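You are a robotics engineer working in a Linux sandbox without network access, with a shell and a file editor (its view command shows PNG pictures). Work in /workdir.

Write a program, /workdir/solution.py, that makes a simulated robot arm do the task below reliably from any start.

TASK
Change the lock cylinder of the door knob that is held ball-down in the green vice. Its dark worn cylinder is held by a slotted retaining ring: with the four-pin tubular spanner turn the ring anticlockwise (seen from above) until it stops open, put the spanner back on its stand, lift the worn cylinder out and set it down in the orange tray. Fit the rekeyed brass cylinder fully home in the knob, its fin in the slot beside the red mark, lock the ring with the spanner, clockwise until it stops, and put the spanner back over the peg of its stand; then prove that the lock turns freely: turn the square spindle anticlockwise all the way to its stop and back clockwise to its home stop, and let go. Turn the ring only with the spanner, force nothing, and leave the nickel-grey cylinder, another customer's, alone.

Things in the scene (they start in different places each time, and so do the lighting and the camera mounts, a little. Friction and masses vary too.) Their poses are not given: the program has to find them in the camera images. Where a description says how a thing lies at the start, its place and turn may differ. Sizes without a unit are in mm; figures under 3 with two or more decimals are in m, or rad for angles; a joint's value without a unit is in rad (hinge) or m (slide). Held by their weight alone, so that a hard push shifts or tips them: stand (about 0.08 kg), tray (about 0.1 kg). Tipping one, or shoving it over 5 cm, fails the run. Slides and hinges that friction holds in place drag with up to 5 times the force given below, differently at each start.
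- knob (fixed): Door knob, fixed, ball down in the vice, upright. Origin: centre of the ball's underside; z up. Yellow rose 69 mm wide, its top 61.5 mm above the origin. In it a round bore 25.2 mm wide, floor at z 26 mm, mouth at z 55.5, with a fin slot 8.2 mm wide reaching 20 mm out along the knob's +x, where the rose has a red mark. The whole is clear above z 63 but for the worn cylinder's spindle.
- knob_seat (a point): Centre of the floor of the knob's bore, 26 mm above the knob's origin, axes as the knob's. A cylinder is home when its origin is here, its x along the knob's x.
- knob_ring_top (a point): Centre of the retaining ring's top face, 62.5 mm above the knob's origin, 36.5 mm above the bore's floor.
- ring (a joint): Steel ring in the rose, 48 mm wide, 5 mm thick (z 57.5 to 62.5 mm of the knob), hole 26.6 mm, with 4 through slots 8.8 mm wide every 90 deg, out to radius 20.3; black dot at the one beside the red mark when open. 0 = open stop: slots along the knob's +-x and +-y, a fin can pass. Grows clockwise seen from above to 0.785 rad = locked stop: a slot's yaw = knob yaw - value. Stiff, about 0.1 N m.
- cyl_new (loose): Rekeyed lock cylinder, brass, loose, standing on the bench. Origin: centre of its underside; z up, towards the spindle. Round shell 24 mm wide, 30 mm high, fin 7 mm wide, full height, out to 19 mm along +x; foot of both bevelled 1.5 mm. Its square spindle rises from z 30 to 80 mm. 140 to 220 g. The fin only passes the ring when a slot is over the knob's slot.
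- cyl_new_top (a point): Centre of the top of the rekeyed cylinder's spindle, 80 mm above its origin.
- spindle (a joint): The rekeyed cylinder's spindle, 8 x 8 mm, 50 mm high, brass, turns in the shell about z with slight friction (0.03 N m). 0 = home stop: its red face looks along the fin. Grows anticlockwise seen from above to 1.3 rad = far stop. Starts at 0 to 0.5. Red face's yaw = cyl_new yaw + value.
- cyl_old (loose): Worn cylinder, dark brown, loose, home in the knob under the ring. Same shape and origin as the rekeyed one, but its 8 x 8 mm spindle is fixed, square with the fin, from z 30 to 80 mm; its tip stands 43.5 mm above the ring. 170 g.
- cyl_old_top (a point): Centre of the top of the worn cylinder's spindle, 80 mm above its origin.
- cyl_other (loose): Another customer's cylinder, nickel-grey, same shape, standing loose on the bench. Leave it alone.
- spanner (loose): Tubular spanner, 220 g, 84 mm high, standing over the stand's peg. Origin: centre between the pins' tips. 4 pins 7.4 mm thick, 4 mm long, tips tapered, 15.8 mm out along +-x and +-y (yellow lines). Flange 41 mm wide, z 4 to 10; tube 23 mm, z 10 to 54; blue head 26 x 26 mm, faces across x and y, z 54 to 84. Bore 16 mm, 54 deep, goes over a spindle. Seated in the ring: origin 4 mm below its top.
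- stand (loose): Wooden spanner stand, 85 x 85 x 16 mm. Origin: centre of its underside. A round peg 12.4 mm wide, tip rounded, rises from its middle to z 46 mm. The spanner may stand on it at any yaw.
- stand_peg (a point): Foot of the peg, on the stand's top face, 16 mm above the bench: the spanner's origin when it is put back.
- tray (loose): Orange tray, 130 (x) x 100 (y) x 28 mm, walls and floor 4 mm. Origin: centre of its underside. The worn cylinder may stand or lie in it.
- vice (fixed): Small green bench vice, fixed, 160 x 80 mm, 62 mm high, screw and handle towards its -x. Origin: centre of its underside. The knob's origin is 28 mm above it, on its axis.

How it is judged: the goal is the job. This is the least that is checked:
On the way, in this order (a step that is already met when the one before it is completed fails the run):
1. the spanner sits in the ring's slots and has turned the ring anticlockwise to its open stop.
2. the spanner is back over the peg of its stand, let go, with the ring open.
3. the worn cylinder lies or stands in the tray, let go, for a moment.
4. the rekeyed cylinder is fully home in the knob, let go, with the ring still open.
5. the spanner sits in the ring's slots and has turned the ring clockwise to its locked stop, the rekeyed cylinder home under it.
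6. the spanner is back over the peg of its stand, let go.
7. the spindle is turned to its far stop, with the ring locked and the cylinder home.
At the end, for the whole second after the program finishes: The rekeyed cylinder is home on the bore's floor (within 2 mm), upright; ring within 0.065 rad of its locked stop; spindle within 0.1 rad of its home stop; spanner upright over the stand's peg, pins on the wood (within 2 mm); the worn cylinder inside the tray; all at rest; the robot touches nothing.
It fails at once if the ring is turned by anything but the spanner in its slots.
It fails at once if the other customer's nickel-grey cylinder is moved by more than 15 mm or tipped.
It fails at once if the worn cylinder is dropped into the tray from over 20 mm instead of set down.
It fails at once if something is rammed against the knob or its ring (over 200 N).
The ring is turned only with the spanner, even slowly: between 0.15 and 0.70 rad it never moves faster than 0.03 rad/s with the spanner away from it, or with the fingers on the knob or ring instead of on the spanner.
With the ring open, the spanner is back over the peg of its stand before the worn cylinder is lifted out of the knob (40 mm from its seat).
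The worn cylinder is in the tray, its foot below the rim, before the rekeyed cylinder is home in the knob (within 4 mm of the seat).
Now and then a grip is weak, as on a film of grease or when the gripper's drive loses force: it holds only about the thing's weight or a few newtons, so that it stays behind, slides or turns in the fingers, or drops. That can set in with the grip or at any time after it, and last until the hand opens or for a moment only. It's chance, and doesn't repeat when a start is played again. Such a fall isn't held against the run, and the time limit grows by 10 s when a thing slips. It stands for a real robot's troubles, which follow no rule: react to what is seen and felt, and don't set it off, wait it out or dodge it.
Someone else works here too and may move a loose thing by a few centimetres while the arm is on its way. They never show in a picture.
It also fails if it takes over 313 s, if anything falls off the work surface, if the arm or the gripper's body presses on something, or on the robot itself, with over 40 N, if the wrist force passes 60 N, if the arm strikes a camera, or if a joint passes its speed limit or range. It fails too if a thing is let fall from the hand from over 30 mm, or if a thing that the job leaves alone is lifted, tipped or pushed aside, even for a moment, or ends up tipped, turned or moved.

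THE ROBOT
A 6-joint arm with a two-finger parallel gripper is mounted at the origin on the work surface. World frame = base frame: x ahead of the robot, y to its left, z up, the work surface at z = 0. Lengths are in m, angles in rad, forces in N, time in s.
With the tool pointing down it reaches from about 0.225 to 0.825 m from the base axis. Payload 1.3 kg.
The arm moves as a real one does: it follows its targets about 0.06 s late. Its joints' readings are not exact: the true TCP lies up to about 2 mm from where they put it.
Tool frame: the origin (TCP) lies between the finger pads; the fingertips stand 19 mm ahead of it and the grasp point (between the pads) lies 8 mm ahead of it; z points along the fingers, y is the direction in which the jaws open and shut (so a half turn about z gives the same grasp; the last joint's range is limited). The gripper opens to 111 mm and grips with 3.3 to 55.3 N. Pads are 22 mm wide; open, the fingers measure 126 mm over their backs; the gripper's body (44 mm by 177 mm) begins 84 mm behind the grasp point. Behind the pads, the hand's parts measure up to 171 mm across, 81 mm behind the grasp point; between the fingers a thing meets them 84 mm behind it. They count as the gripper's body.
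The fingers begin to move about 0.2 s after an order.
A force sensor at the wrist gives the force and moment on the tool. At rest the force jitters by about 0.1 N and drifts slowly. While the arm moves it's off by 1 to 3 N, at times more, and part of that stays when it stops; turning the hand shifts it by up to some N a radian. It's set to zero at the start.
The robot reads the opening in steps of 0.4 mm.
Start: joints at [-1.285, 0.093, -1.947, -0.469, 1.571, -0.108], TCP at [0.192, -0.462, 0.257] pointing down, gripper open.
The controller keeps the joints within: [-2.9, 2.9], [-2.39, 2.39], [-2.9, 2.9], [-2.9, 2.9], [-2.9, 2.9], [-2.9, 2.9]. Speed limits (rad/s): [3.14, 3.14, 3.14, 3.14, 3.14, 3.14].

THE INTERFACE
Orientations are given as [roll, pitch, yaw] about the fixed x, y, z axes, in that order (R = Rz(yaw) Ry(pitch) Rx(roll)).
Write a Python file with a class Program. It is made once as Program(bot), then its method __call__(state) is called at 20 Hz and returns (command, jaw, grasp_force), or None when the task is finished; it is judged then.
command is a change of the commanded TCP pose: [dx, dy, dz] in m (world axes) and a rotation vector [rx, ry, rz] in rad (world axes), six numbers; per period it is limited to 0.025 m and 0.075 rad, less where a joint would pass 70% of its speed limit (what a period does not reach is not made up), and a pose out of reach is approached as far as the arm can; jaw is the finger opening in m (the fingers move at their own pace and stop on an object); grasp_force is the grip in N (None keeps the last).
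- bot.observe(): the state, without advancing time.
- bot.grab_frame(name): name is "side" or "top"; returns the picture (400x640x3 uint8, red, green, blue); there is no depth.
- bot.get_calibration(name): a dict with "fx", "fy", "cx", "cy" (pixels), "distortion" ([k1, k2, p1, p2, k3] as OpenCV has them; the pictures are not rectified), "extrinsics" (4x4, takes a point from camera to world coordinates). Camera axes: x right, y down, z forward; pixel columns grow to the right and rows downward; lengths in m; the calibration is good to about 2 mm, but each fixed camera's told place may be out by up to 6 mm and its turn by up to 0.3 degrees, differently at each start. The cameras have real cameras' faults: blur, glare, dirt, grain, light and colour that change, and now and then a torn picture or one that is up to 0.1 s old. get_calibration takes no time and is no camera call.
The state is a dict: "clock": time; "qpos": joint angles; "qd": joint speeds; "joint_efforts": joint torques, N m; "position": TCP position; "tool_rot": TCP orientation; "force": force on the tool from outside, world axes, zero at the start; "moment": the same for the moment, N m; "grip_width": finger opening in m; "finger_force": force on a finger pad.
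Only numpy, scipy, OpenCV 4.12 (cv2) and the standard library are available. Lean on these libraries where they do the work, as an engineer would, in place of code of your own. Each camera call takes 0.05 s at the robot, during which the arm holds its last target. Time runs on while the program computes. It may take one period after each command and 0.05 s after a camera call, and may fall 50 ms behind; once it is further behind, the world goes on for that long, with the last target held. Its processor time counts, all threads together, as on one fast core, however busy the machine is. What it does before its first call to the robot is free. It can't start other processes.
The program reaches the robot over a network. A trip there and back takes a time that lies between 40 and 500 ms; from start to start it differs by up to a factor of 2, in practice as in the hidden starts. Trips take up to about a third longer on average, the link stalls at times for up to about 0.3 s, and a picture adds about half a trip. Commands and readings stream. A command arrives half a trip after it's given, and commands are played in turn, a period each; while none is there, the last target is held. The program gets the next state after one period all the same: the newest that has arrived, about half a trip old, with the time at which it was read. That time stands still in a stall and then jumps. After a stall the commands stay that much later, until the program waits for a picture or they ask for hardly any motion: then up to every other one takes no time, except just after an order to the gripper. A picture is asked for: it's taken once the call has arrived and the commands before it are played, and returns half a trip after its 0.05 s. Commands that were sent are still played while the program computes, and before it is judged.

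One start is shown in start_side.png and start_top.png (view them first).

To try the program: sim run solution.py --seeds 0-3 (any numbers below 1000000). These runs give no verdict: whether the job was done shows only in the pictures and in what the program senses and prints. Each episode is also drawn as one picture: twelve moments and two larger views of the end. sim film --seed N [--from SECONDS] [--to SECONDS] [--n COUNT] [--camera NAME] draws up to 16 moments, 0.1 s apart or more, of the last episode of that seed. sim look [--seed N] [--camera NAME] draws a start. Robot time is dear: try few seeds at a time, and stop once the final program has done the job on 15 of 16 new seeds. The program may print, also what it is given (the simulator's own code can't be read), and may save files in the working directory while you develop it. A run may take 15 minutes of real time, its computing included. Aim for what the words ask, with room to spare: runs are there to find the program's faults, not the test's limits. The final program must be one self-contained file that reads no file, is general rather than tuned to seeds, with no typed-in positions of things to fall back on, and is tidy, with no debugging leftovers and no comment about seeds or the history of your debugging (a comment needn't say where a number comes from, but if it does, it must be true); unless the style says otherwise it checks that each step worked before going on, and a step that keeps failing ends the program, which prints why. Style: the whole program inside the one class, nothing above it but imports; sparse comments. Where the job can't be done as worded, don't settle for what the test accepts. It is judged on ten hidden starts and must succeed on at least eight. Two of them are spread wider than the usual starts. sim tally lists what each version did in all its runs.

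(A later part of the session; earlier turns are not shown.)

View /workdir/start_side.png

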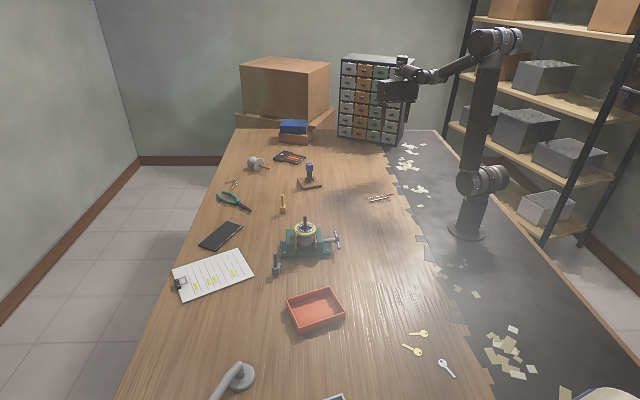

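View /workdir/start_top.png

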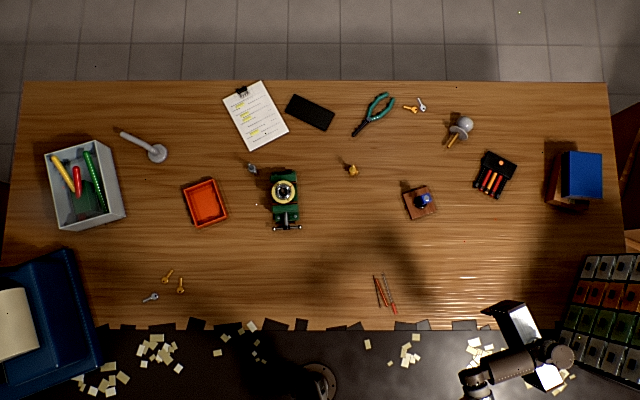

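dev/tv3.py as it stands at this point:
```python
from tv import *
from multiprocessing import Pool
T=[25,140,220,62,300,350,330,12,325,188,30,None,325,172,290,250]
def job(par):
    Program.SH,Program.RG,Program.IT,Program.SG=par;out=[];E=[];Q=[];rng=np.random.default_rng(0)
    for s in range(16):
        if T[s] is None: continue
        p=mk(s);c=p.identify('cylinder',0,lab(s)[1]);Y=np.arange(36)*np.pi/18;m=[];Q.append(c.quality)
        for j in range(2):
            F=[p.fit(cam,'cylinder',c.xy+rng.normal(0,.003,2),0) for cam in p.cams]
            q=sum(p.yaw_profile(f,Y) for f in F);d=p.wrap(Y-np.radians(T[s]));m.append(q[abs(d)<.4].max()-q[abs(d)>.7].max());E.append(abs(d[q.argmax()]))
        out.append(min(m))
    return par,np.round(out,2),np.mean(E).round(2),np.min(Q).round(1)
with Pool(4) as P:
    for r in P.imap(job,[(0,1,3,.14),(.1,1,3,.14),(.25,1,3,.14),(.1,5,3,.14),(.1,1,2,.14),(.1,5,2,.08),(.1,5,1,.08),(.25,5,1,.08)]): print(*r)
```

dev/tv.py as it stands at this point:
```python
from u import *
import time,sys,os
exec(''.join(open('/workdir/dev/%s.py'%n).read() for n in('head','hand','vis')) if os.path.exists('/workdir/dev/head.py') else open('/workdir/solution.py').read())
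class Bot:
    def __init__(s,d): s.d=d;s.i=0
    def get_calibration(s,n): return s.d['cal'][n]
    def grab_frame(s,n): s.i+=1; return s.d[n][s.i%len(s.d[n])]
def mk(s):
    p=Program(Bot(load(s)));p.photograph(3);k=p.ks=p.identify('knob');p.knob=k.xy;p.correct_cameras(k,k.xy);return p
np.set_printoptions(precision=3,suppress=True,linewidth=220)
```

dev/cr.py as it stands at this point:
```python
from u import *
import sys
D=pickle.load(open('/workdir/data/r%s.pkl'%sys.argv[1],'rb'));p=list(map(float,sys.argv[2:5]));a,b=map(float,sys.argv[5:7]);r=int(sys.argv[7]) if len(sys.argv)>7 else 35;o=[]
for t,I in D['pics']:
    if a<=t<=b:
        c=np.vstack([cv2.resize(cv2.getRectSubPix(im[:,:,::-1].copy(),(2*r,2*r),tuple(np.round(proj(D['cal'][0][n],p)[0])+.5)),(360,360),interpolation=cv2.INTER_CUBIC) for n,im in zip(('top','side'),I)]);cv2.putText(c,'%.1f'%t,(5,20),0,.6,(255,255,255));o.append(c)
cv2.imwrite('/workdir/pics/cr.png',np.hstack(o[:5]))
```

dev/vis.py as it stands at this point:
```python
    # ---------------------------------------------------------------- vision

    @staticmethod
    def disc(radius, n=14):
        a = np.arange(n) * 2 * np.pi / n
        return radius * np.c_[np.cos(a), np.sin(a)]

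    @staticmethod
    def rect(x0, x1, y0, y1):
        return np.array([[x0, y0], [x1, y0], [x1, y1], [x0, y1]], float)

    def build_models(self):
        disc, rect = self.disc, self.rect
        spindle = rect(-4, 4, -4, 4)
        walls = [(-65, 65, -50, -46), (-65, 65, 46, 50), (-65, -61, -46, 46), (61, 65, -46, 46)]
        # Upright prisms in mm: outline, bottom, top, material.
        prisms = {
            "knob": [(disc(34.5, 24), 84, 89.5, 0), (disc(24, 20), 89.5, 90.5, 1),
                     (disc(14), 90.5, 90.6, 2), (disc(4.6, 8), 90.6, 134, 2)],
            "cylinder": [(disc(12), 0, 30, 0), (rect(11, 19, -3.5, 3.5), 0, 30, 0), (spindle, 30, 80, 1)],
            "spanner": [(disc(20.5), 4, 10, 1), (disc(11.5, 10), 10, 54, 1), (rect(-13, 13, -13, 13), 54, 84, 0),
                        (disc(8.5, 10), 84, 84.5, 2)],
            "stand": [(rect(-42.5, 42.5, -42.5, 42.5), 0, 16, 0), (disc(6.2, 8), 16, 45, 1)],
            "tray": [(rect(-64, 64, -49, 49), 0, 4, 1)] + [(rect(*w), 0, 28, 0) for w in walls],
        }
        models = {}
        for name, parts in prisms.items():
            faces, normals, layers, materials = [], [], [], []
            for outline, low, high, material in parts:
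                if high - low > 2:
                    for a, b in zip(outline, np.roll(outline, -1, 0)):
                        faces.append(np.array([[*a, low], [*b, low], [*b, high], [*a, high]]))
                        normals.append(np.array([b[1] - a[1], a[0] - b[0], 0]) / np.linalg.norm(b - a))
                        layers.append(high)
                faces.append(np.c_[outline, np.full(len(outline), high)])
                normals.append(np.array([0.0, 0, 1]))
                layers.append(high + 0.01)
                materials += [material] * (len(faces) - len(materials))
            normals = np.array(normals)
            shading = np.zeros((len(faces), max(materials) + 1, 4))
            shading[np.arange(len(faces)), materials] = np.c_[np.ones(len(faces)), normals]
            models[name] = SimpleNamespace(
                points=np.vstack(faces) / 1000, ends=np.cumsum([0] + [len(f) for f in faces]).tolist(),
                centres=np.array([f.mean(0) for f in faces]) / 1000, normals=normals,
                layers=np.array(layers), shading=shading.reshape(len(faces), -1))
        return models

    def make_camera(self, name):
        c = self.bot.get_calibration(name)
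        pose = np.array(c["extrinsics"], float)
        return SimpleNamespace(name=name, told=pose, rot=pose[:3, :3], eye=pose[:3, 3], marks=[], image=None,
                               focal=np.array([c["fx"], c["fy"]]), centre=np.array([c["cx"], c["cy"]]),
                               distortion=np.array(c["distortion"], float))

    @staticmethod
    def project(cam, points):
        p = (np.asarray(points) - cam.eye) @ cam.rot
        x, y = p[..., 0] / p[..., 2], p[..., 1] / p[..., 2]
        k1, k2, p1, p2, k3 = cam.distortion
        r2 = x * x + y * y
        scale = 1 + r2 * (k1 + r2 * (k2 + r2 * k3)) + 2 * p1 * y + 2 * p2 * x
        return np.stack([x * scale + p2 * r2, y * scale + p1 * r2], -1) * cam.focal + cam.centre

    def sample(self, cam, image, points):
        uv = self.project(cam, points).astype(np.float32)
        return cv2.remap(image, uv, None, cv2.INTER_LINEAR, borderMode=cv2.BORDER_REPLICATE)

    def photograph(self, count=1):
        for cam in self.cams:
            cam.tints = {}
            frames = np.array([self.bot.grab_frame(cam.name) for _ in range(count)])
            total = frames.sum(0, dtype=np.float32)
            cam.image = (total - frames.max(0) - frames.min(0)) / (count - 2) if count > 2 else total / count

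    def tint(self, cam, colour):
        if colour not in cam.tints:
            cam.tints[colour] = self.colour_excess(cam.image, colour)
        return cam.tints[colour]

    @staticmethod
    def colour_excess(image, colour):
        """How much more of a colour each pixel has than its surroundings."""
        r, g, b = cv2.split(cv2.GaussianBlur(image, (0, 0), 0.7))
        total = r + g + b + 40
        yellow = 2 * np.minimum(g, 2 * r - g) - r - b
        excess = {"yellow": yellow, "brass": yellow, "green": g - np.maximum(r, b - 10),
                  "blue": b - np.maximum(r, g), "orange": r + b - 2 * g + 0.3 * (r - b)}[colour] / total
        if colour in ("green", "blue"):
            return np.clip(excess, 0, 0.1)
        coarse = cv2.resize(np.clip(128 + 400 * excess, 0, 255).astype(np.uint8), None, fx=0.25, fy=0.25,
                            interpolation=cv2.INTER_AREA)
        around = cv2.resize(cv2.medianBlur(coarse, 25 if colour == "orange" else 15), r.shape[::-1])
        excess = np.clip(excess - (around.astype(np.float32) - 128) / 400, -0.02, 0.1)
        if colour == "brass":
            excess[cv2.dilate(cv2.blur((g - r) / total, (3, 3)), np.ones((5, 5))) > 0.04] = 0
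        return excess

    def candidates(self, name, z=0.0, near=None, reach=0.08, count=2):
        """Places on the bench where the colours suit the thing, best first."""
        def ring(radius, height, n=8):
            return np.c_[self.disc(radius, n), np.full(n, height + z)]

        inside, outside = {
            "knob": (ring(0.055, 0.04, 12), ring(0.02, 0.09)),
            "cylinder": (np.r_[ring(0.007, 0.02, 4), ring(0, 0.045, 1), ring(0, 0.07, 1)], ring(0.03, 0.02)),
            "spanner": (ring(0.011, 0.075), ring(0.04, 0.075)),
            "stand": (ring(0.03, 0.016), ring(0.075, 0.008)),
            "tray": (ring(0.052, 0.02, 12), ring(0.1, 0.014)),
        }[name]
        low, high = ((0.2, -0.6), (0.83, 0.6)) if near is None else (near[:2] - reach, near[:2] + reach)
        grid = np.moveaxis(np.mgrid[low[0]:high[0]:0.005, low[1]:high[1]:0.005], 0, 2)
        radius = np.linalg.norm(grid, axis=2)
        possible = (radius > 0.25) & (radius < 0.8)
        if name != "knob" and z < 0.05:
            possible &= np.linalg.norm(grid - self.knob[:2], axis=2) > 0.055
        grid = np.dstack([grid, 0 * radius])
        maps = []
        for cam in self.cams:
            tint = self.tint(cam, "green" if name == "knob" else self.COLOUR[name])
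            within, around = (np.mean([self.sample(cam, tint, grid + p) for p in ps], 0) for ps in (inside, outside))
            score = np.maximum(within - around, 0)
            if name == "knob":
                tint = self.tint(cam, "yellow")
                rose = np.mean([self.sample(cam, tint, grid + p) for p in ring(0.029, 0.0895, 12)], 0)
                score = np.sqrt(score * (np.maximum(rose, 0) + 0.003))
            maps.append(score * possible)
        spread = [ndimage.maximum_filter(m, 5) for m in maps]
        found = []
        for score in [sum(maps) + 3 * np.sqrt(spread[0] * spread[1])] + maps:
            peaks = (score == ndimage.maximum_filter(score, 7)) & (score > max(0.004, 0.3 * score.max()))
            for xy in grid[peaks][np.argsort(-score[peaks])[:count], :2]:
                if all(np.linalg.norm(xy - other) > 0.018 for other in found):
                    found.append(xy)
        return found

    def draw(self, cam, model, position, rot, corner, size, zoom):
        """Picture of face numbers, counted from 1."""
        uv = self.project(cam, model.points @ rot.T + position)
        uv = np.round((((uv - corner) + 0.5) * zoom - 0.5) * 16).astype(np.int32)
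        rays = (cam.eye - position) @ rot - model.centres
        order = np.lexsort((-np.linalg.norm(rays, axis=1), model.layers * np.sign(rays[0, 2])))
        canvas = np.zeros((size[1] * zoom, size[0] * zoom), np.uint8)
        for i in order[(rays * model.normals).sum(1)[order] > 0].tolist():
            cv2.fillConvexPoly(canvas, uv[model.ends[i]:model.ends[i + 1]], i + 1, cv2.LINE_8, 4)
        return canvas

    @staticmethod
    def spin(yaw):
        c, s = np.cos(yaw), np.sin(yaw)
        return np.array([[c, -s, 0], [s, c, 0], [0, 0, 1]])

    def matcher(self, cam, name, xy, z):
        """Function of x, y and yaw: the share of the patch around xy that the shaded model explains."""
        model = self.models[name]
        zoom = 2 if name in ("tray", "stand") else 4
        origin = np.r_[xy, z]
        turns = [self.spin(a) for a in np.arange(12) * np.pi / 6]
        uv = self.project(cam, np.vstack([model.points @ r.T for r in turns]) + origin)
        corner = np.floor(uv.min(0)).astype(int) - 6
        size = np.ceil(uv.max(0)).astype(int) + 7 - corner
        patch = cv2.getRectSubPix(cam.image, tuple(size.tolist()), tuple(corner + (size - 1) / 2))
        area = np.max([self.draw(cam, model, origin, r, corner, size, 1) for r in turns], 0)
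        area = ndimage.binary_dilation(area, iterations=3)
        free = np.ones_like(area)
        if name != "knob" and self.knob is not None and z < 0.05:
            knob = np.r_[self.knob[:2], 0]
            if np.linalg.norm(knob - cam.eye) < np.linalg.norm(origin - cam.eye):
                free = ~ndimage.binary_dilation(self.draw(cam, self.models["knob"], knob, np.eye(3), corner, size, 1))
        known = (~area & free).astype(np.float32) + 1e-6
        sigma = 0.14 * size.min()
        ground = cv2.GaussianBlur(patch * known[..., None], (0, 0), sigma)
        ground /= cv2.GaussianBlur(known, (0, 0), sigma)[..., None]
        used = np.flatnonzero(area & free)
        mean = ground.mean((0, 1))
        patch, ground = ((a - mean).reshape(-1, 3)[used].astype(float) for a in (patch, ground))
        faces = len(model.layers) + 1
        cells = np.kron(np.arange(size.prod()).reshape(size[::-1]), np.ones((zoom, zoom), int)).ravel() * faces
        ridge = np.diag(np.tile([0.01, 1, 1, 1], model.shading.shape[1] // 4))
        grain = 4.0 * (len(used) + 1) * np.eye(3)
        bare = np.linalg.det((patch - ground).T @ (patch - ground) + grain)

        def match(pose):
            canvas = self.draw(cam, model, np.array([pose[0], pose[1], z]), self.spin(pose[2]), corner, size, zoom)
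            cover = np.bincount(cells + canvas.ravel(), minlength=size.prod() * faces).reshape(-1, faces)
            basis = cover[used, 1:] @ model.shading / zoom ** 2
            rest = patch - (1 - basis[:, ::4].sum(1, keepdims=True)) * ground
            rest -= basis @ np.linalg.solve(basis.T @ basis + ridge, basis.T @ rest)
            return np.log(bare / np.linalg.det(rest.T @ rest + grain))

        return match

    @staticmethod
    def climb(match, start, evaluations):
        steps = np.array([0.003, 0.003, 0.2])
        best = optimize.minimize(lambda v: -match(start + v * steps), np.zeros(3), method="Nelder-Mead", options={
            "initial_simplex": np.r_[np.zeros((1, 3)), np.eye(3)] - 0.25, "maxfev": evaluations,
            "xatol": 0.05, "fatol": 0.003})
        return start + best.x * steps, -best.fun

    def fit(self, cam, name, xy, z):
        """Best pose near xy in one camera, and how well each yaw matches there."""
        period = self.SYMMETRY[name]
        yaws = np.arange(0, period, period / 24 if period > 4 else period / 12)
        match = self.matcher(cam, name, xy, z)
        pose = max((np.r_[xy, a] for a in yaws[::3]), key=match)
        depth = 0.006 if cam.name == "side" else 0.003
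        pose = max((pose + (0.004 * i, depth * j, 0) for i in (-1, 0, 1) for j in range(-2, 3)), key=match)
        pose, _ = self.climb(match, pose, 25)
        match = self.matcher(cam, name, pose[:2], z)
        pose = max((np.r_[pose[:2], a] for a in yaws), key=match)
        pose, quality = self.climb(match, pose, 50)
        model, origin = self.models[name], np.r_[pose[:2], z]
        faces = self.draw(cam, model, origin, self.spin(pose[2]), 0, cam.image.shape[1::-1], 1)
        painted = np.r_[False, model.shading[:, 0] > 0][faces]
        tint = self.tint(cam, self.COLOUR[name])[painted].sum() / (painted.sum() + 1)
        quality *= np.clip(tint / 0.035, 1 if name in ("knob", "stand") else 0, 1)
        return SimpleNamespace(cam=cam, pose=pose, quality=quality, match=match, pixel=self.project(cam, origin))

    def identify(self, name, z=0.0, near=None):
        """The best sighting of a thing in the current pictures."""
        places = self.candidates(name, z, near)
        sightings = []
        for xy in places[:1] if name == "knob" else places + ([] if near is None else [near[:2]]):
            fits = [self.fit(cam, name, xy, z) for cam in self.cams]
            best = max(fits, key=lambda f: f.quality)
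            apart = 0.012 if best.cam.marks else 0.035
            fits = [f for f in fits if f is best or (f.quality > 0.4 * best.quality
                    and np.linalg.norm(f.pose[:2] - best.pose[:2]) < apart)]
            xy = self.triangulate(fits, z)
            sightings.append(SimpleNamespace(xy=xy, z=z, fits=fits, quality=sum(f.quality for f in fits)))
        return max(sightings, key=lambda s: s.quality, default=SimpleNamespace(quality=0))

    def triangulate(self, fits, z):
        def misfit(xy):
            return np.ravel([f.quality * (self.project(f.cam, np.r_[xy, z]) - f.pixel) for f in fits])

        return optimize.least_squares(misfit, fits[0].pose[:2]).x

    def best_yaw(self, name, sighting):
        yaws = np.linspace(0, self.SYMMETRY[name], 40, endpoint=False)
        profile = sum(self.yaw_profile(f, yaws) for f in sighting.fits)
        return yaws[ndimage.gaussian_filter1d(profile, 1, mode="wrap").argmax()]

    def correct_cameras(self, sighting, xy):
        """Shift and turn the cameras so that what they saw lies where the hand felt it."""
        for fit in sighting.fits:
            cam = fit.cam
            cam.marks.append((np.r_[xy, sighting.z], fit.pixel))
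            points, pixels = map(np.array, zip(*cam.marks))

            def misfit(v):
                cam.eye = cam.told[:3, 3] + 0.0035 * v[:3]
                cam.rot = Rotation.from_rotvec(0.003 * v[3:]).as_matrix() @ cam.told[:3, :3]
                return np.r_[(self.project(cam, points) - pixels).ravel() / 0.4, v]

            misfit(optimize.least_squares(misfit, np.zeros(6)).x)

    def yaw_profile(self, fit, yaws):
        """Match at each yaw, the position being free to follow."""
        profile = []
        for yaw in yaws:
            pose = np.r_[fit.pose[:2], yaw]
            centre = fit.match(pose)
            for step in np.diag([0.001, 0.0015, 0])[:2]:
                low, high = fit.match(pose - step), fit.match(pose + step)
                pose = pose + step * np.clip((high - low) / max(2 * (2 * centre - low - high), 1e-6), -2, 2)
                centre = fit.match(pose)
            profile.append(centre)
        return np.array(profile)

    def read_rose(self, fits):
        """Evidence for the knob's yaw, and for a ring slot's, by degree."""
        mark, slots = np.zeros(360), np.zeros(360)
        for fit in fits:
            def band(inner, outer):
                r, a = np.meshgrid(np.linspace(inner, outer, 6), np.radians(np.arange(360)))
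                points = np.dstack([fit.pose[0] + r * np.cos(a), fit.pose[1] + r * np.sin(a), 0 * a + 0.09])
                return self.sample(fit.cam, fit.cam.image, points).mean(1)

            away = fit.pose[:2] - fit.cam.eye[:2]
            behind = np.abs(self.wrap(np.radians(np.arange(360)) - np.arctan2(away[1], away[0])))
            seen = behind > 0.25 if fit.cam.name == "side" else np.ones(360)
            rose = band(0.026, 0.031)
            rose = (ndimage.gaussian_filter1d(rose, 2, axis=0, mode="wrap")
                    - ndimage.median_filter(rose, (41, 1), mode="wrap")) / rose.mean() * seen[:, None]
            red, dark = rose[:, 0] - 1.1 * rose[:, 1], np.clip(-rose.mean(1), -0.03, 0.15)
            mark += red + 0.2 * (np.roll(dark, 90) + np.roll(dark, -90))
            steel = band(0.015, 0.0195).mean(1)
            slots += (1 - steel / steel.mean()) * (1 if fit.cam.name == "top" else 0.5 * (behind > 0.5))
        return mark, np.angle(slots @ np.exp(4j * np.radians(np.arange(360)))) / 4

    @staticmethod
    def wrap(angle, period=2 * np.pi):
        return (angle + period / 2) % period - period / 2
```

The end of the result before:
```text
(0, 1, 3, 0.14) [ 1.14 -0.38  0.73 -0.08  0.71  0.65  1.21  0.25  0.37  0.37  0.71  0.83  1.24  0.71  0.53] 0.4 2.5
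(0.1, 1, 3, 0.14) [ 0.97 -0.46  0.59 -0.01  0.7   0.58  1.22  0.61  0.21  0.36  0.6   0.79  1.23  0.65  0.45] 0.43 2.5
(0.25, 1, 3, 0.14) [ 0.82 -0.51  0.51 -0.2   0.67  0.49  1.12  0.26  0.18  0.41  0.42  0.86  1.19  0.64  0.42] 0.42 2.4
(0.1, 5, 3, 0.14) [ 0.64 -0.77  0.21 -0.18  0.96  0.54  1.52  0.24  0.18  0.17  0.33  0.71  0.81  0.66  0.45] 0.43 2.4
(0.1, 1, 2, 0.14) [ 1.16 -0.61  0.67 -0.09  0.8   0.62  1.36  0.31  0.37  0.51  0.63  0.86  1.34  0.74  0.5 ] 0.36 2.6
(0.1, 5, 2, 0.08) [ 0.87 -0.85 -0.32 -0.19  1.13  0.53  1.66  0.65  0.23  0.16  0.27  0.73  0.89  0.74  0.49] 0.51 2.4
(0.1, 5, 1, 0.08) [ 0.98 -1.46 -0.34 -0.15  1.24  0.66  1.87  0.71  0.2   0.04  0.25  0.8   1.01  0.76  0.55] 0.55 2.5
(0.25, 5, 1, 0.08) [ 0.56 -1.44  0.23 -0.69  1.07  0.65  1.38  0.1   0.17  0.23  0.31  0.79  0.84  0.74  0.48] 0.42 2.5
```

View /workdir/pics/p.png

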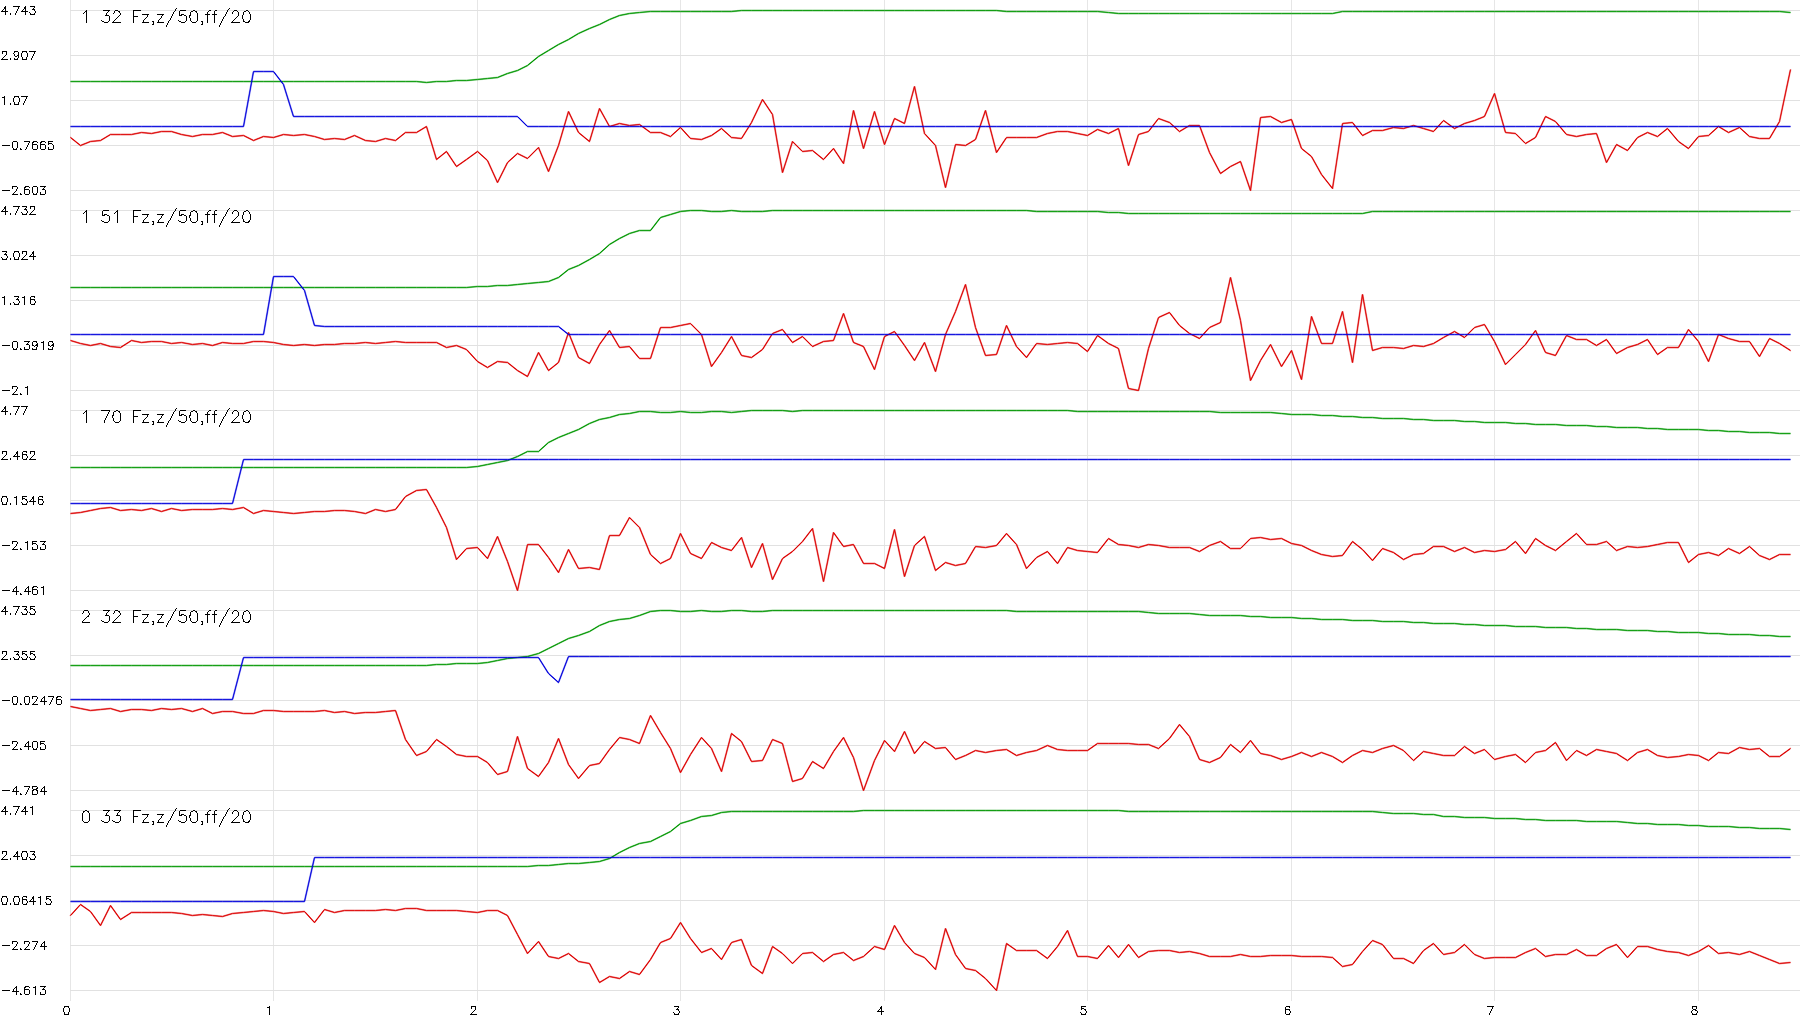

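```bash
cd /workdir; sed -i 's/(spindle, 30, 80, 1)/(spindle, 30, 80, 0)/' dev/vis.py; sed -i 's/P.imap(job,.*): print/P.imap(job,[(0,1,3,.14),(.1,1,3,.14),(0,1,2,.14),(.1,.3,2,.14),(.1,1,2,.14),(.1,4,2,.14),(.1,1,2,.25),(.05,.3,2,.25)]): print/' dev/tv3.py; OMP_NUM_THREADS=1 python3 dev/tv3.py
cat > dev/tv4.py <<'E'
from tv import *
Program.SH,Program.RG,Program.IT,Program.SG=.1,1,2,.14;o=[]
for s in(1,3):
    p=mk(s);c=p.identify('cylinder',0,lab(s)[1]);Y=np.arange(18)*np.pi/9
    for cam in p.cams:
        f=p.fit(cam,'cylinder',c.xy,0);print(s,cam.name,f.pose,f.quality,p.yaw_profile(f,Y).round(1))
        co=np.round(p.project(cam,np.r_[f.pose[:2],.04])).astype(int)-15
        im=cv2.resize(cam.image[co[1]:co[1]+30,co[0]:co[0]+30,::-1].astype(np.uint8),None,fx=15,fy=15,interpolation=cv2.INTER_CUBIC)
        d=p.draw(cam,p.models['cylinder'],np.r_[f.pose[:2],0],p.spin(f.pose[2]),co,(30,30),15);i2=im.copy();i2[cv2.morphologyEx(d,cv2.MORPH_GRADIENT,np.ones((2,2)))>0]=(255,0,0);o.append(np.vstack([im,i2]))
cv2.imwrite('/workdir/pics/cr.png',np.hstack(o))
E
python3 dev/tv4.py
```

View /workdir/pics/cr.png

```text
(0, 1, 3, 0.14) [ 0.67 -0.1   0.35  0.57  1.08  0.35  1.28  0.65  0.3   0.13  0.25  0.75  0.87  0.94  0.44] 0.32 1.9
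(0.1, 1, 3, 0.14) [0.55 0.02 0.05 0.56 1.   0.4  1.17 0.59 0.21 0.23 0.05 0.68 0.91 0.66 0.39] 0.16 1.9
(0, 1, 2, 0.14) [ 0.66 -0.05  0.1   0.64  1.19  0.34  1.38  0.63  0.36  0.31  0.31  0.81  0.9   0.97  0.5 ] 0.23 2.0
(0.1, 0.3, 2, 0.14) [ 0.75 -0.11  0.15  0.66  1.14  0.24  1.21  0.73  0.31  0.33  0.33  0.83  0.96  0.73  0.42] 0.35 2.0
(0.1, 1, 2, 0.14) [0.65 0.12 0.09 0.59 1.09 0.4  1.23 0.67 0.34 0.22 0.27 0.78 0.86 0.74 0.4 ] 0.12 2.0
(0.1, 4, 2, 0.14) [ 0.34  0.15  0.11  0.48  1.02  0.39  1.29  0.67  0.31  0.23 -0.31  0.78  0.88  0.77  0.39] 0.18 1.9
(0.1, 1, 2, 0.25) [ 0.74 -0.19  0.33  0.56  1.02  0.29  1.15  0.55  0.32  0.03  0.29  0.68  0.91  0.8   0.45] 0.27 1.9
(0.05, 0.3, 2, 0.25) [ 0.83 -0.1   0.21  0.67  1.06  0.22  1.26  0.57  0.2   0.    0.56  0.8   0.91  0.82  0.49] 0.25 2.0
1 top [ 0.702 -0.126  5.761] 1.9635078163657766 [1.8 1.7 1.7 1.7 1.7 1.5 1.7 1.7 1.4 1.3 1.3 1.4 1.6 1.6 1.6 1.7 1.8 1.9]
1 side [ 0.701 -0.129  4.04 ] 0.6120786981739594 [ 0.7 -0.  -0.4 -0.2 -0.3 -0.   0.3  1.3  2.   1.2  1.3  1.5  1.5  1.4  1.5  1.5  1.5  1.2]
3 top [ 0.623 -0.218  0.737] 2.1212006738744407 [1.5 1.7 2.1 1.1 0.8 0.5 0.6 0.7 0.6 0.8 1.  1.3 1.4 1.5 1.6 1.7 1.7 1.6]
3 side [ 0.624 -0.223  0.719] 0.7347736345984491 [1.6 2.1 2.4 2.1 2.1 1.7 1.5 1.2 1.3 1.2 1.3 1.4 1.5 1.5 1.5 1.6 1.4 1.3]
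```

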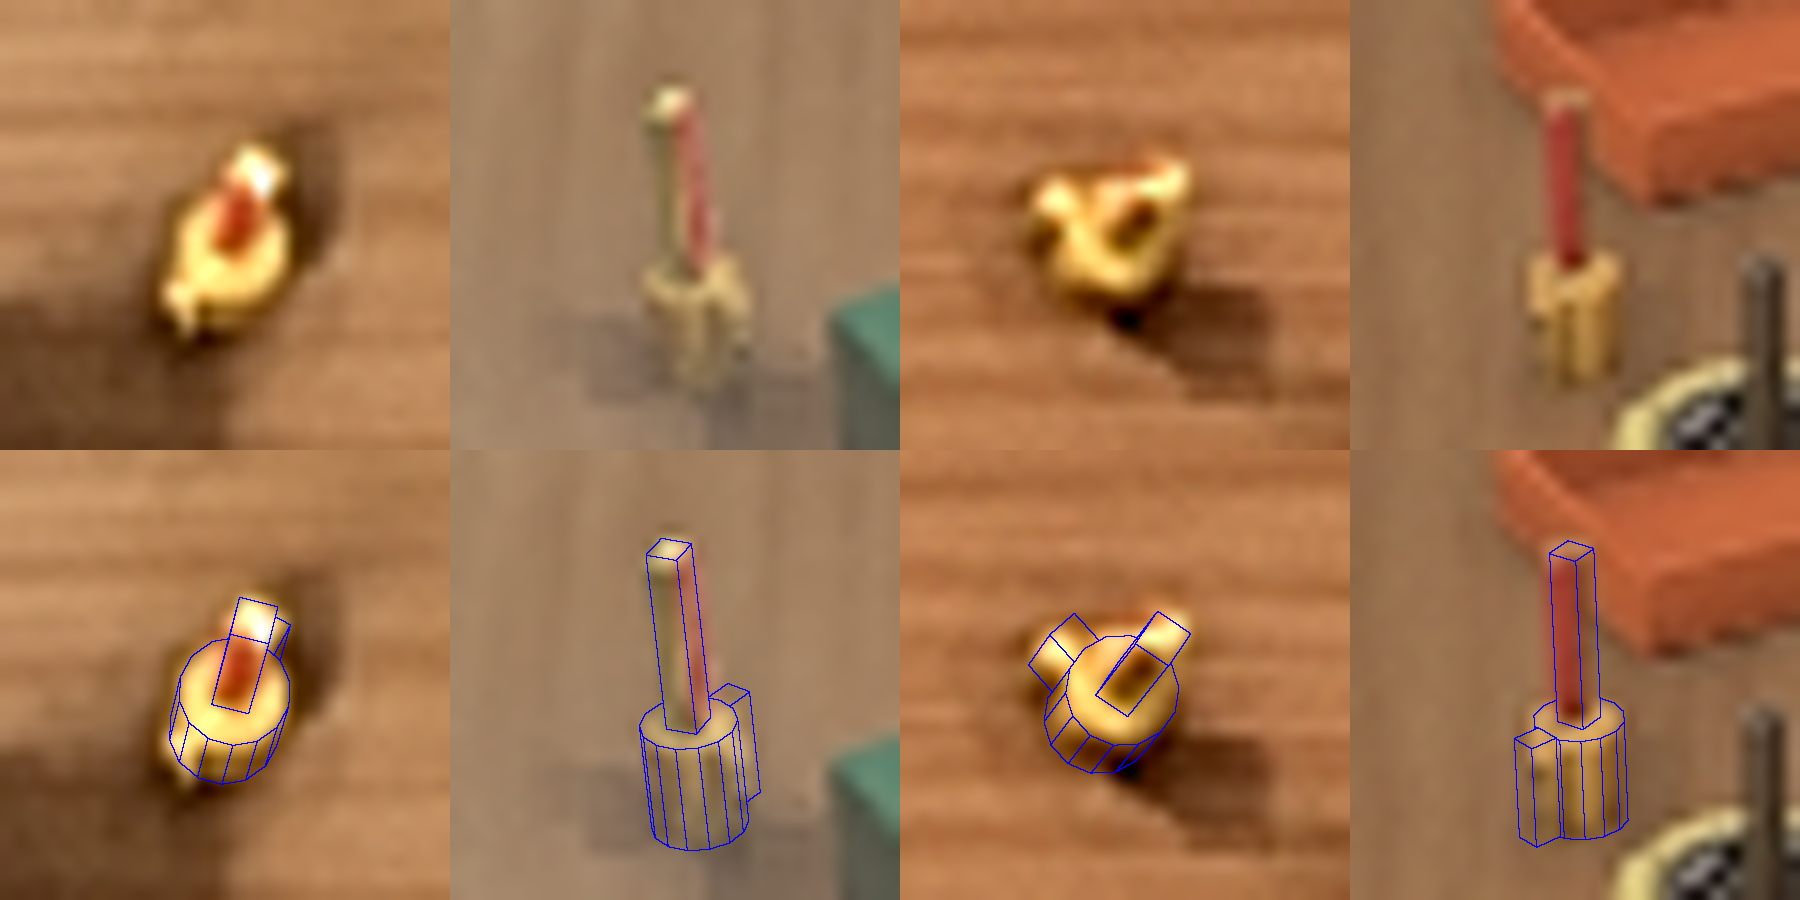

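```bash
cd /workdir; python3 - <<'E'
s=open('dev/vis.py').read()
a=s.index("        profile = []\n");b=s.index("    def read_rose")
s=s[:a]+'''        profile, pose = [], fit.pose
        for yaw in yaws:
            pose = max(np.r_[fit.pose[:2], yaw], np.r_[pose[:2], yaw], key=fit.match)
            best = fit.match(pose)
            for step in np.array([[2, 0, 0], [0, 2.5, 0], [0.8, 0, 0], [0, 1, 0]]) / 1000:
                low, high = fit.match(pose - step), fit.match(pose + step)
                trial = pose + step * np.clip((high - low) / max(2 * (2 * best - low - high), 1e-6), -1, 1)
                value = fit.match(trial)
                if value > best:
                    pose, best = trial, value
            profile.append(best)
        return np.array(profile)

'''+s[b:]
s=s.replace('''        painted = np.r_[False, model.shading[0, :, 0] > 0][faces]''','''        painted = np.r_[False, model.coloured][faces]''')
s=s.replace('''            if name == "cylinder":
''','''            coloured = np.array(materials) == 0
            if name == "cylinder":
                coloured[-5:] = False
''').replace("normals=normals,","normals=normals, coloured=coloured,")
open('dev/vis.py','w').write(s)
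E
sed -i 's/P.imap(job,.*): print/P.imap(job,[(0,1,2,.14),(.1,1,3,.14),(.05,1,2,.14),(.1,1,2,.14)]): print/' dev/tv3.py; OMP_NUM_THREADS=1 python3 dev/tv3.py;  sed -i 's/(spindle, 30, 80, 0)/(spindle, 30, 80, 1)/' dev/vis.py;  OMP_NUM_THREADS=1 python3 dev/tv3.py;  sed -i 's/(spindle, 30, 80, 1)/(spindle, 30, 80, 0)/' dev/vis.py; python3 dev/pl.py data/r0.pkl 177 198
```

View /workdir/pics/p.png

```text
(0, 1, 2, 0.14) [0.79 0.01 0.3  0.61 1.13 0.37 1.22 0.62 0.42 0.48 0.42 0.85 0.87 0.8  0.44] 0.14 2.0
(0.1, 1, 3, 0.14) [0.55 0.06 0.24 0.53 0.96 0.42 1.02 0.66 0.31 0.3  0.35 0.75 0.92 0.76 0.38] 0.14 1.9
(0.05, 1, 2, 0.14) [0.82 0.08 0.37 0.59 1.1  0.43 1.27 0.71 0.4  0.39 0.45 0.81 0.97 0.79 0.44] 0.14 2.0
(0.1, 1, 2, 0.14) [0.71 0.15 0.33 0.62 1.02 0.41 1.14 0.68 0.34 0.33 0.32 0.78 0.96 0.77 0.43] 0.14 2.0
(0, 1, 2, 0.14) [ 1.19 -0.47  0.83  0.05  0.79  0.62  1.37  0.59  0.37  0.65  0.78  0.9   1.21  0.79  0.64] 0.3 2.6
(0.1, 1, 3, 0.14) [ 0.95 -0.46  0.7  -0.04  0.72  0.58  1.17  0.64  0.26  0.38  0.61  0.73  1.2   0.73  0.47] 0.37 2.5
(0.05, 1, 2, 0.14) [ 1.25 -0.5   0.78  0.    0.8   0.62  1.39  0.6   0.3   0.54  0.75  0.9   1.28  0.76  0.58] 0.3 2.6
(0.1, 1, 2, 0.14) [ 1.12 -0.54  0.76 -0.02  0.8   0.63  1.41  0.6   0.22  0.47  0.63  0.85  1.29  0.78  0.53] 0.37 2.6
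```

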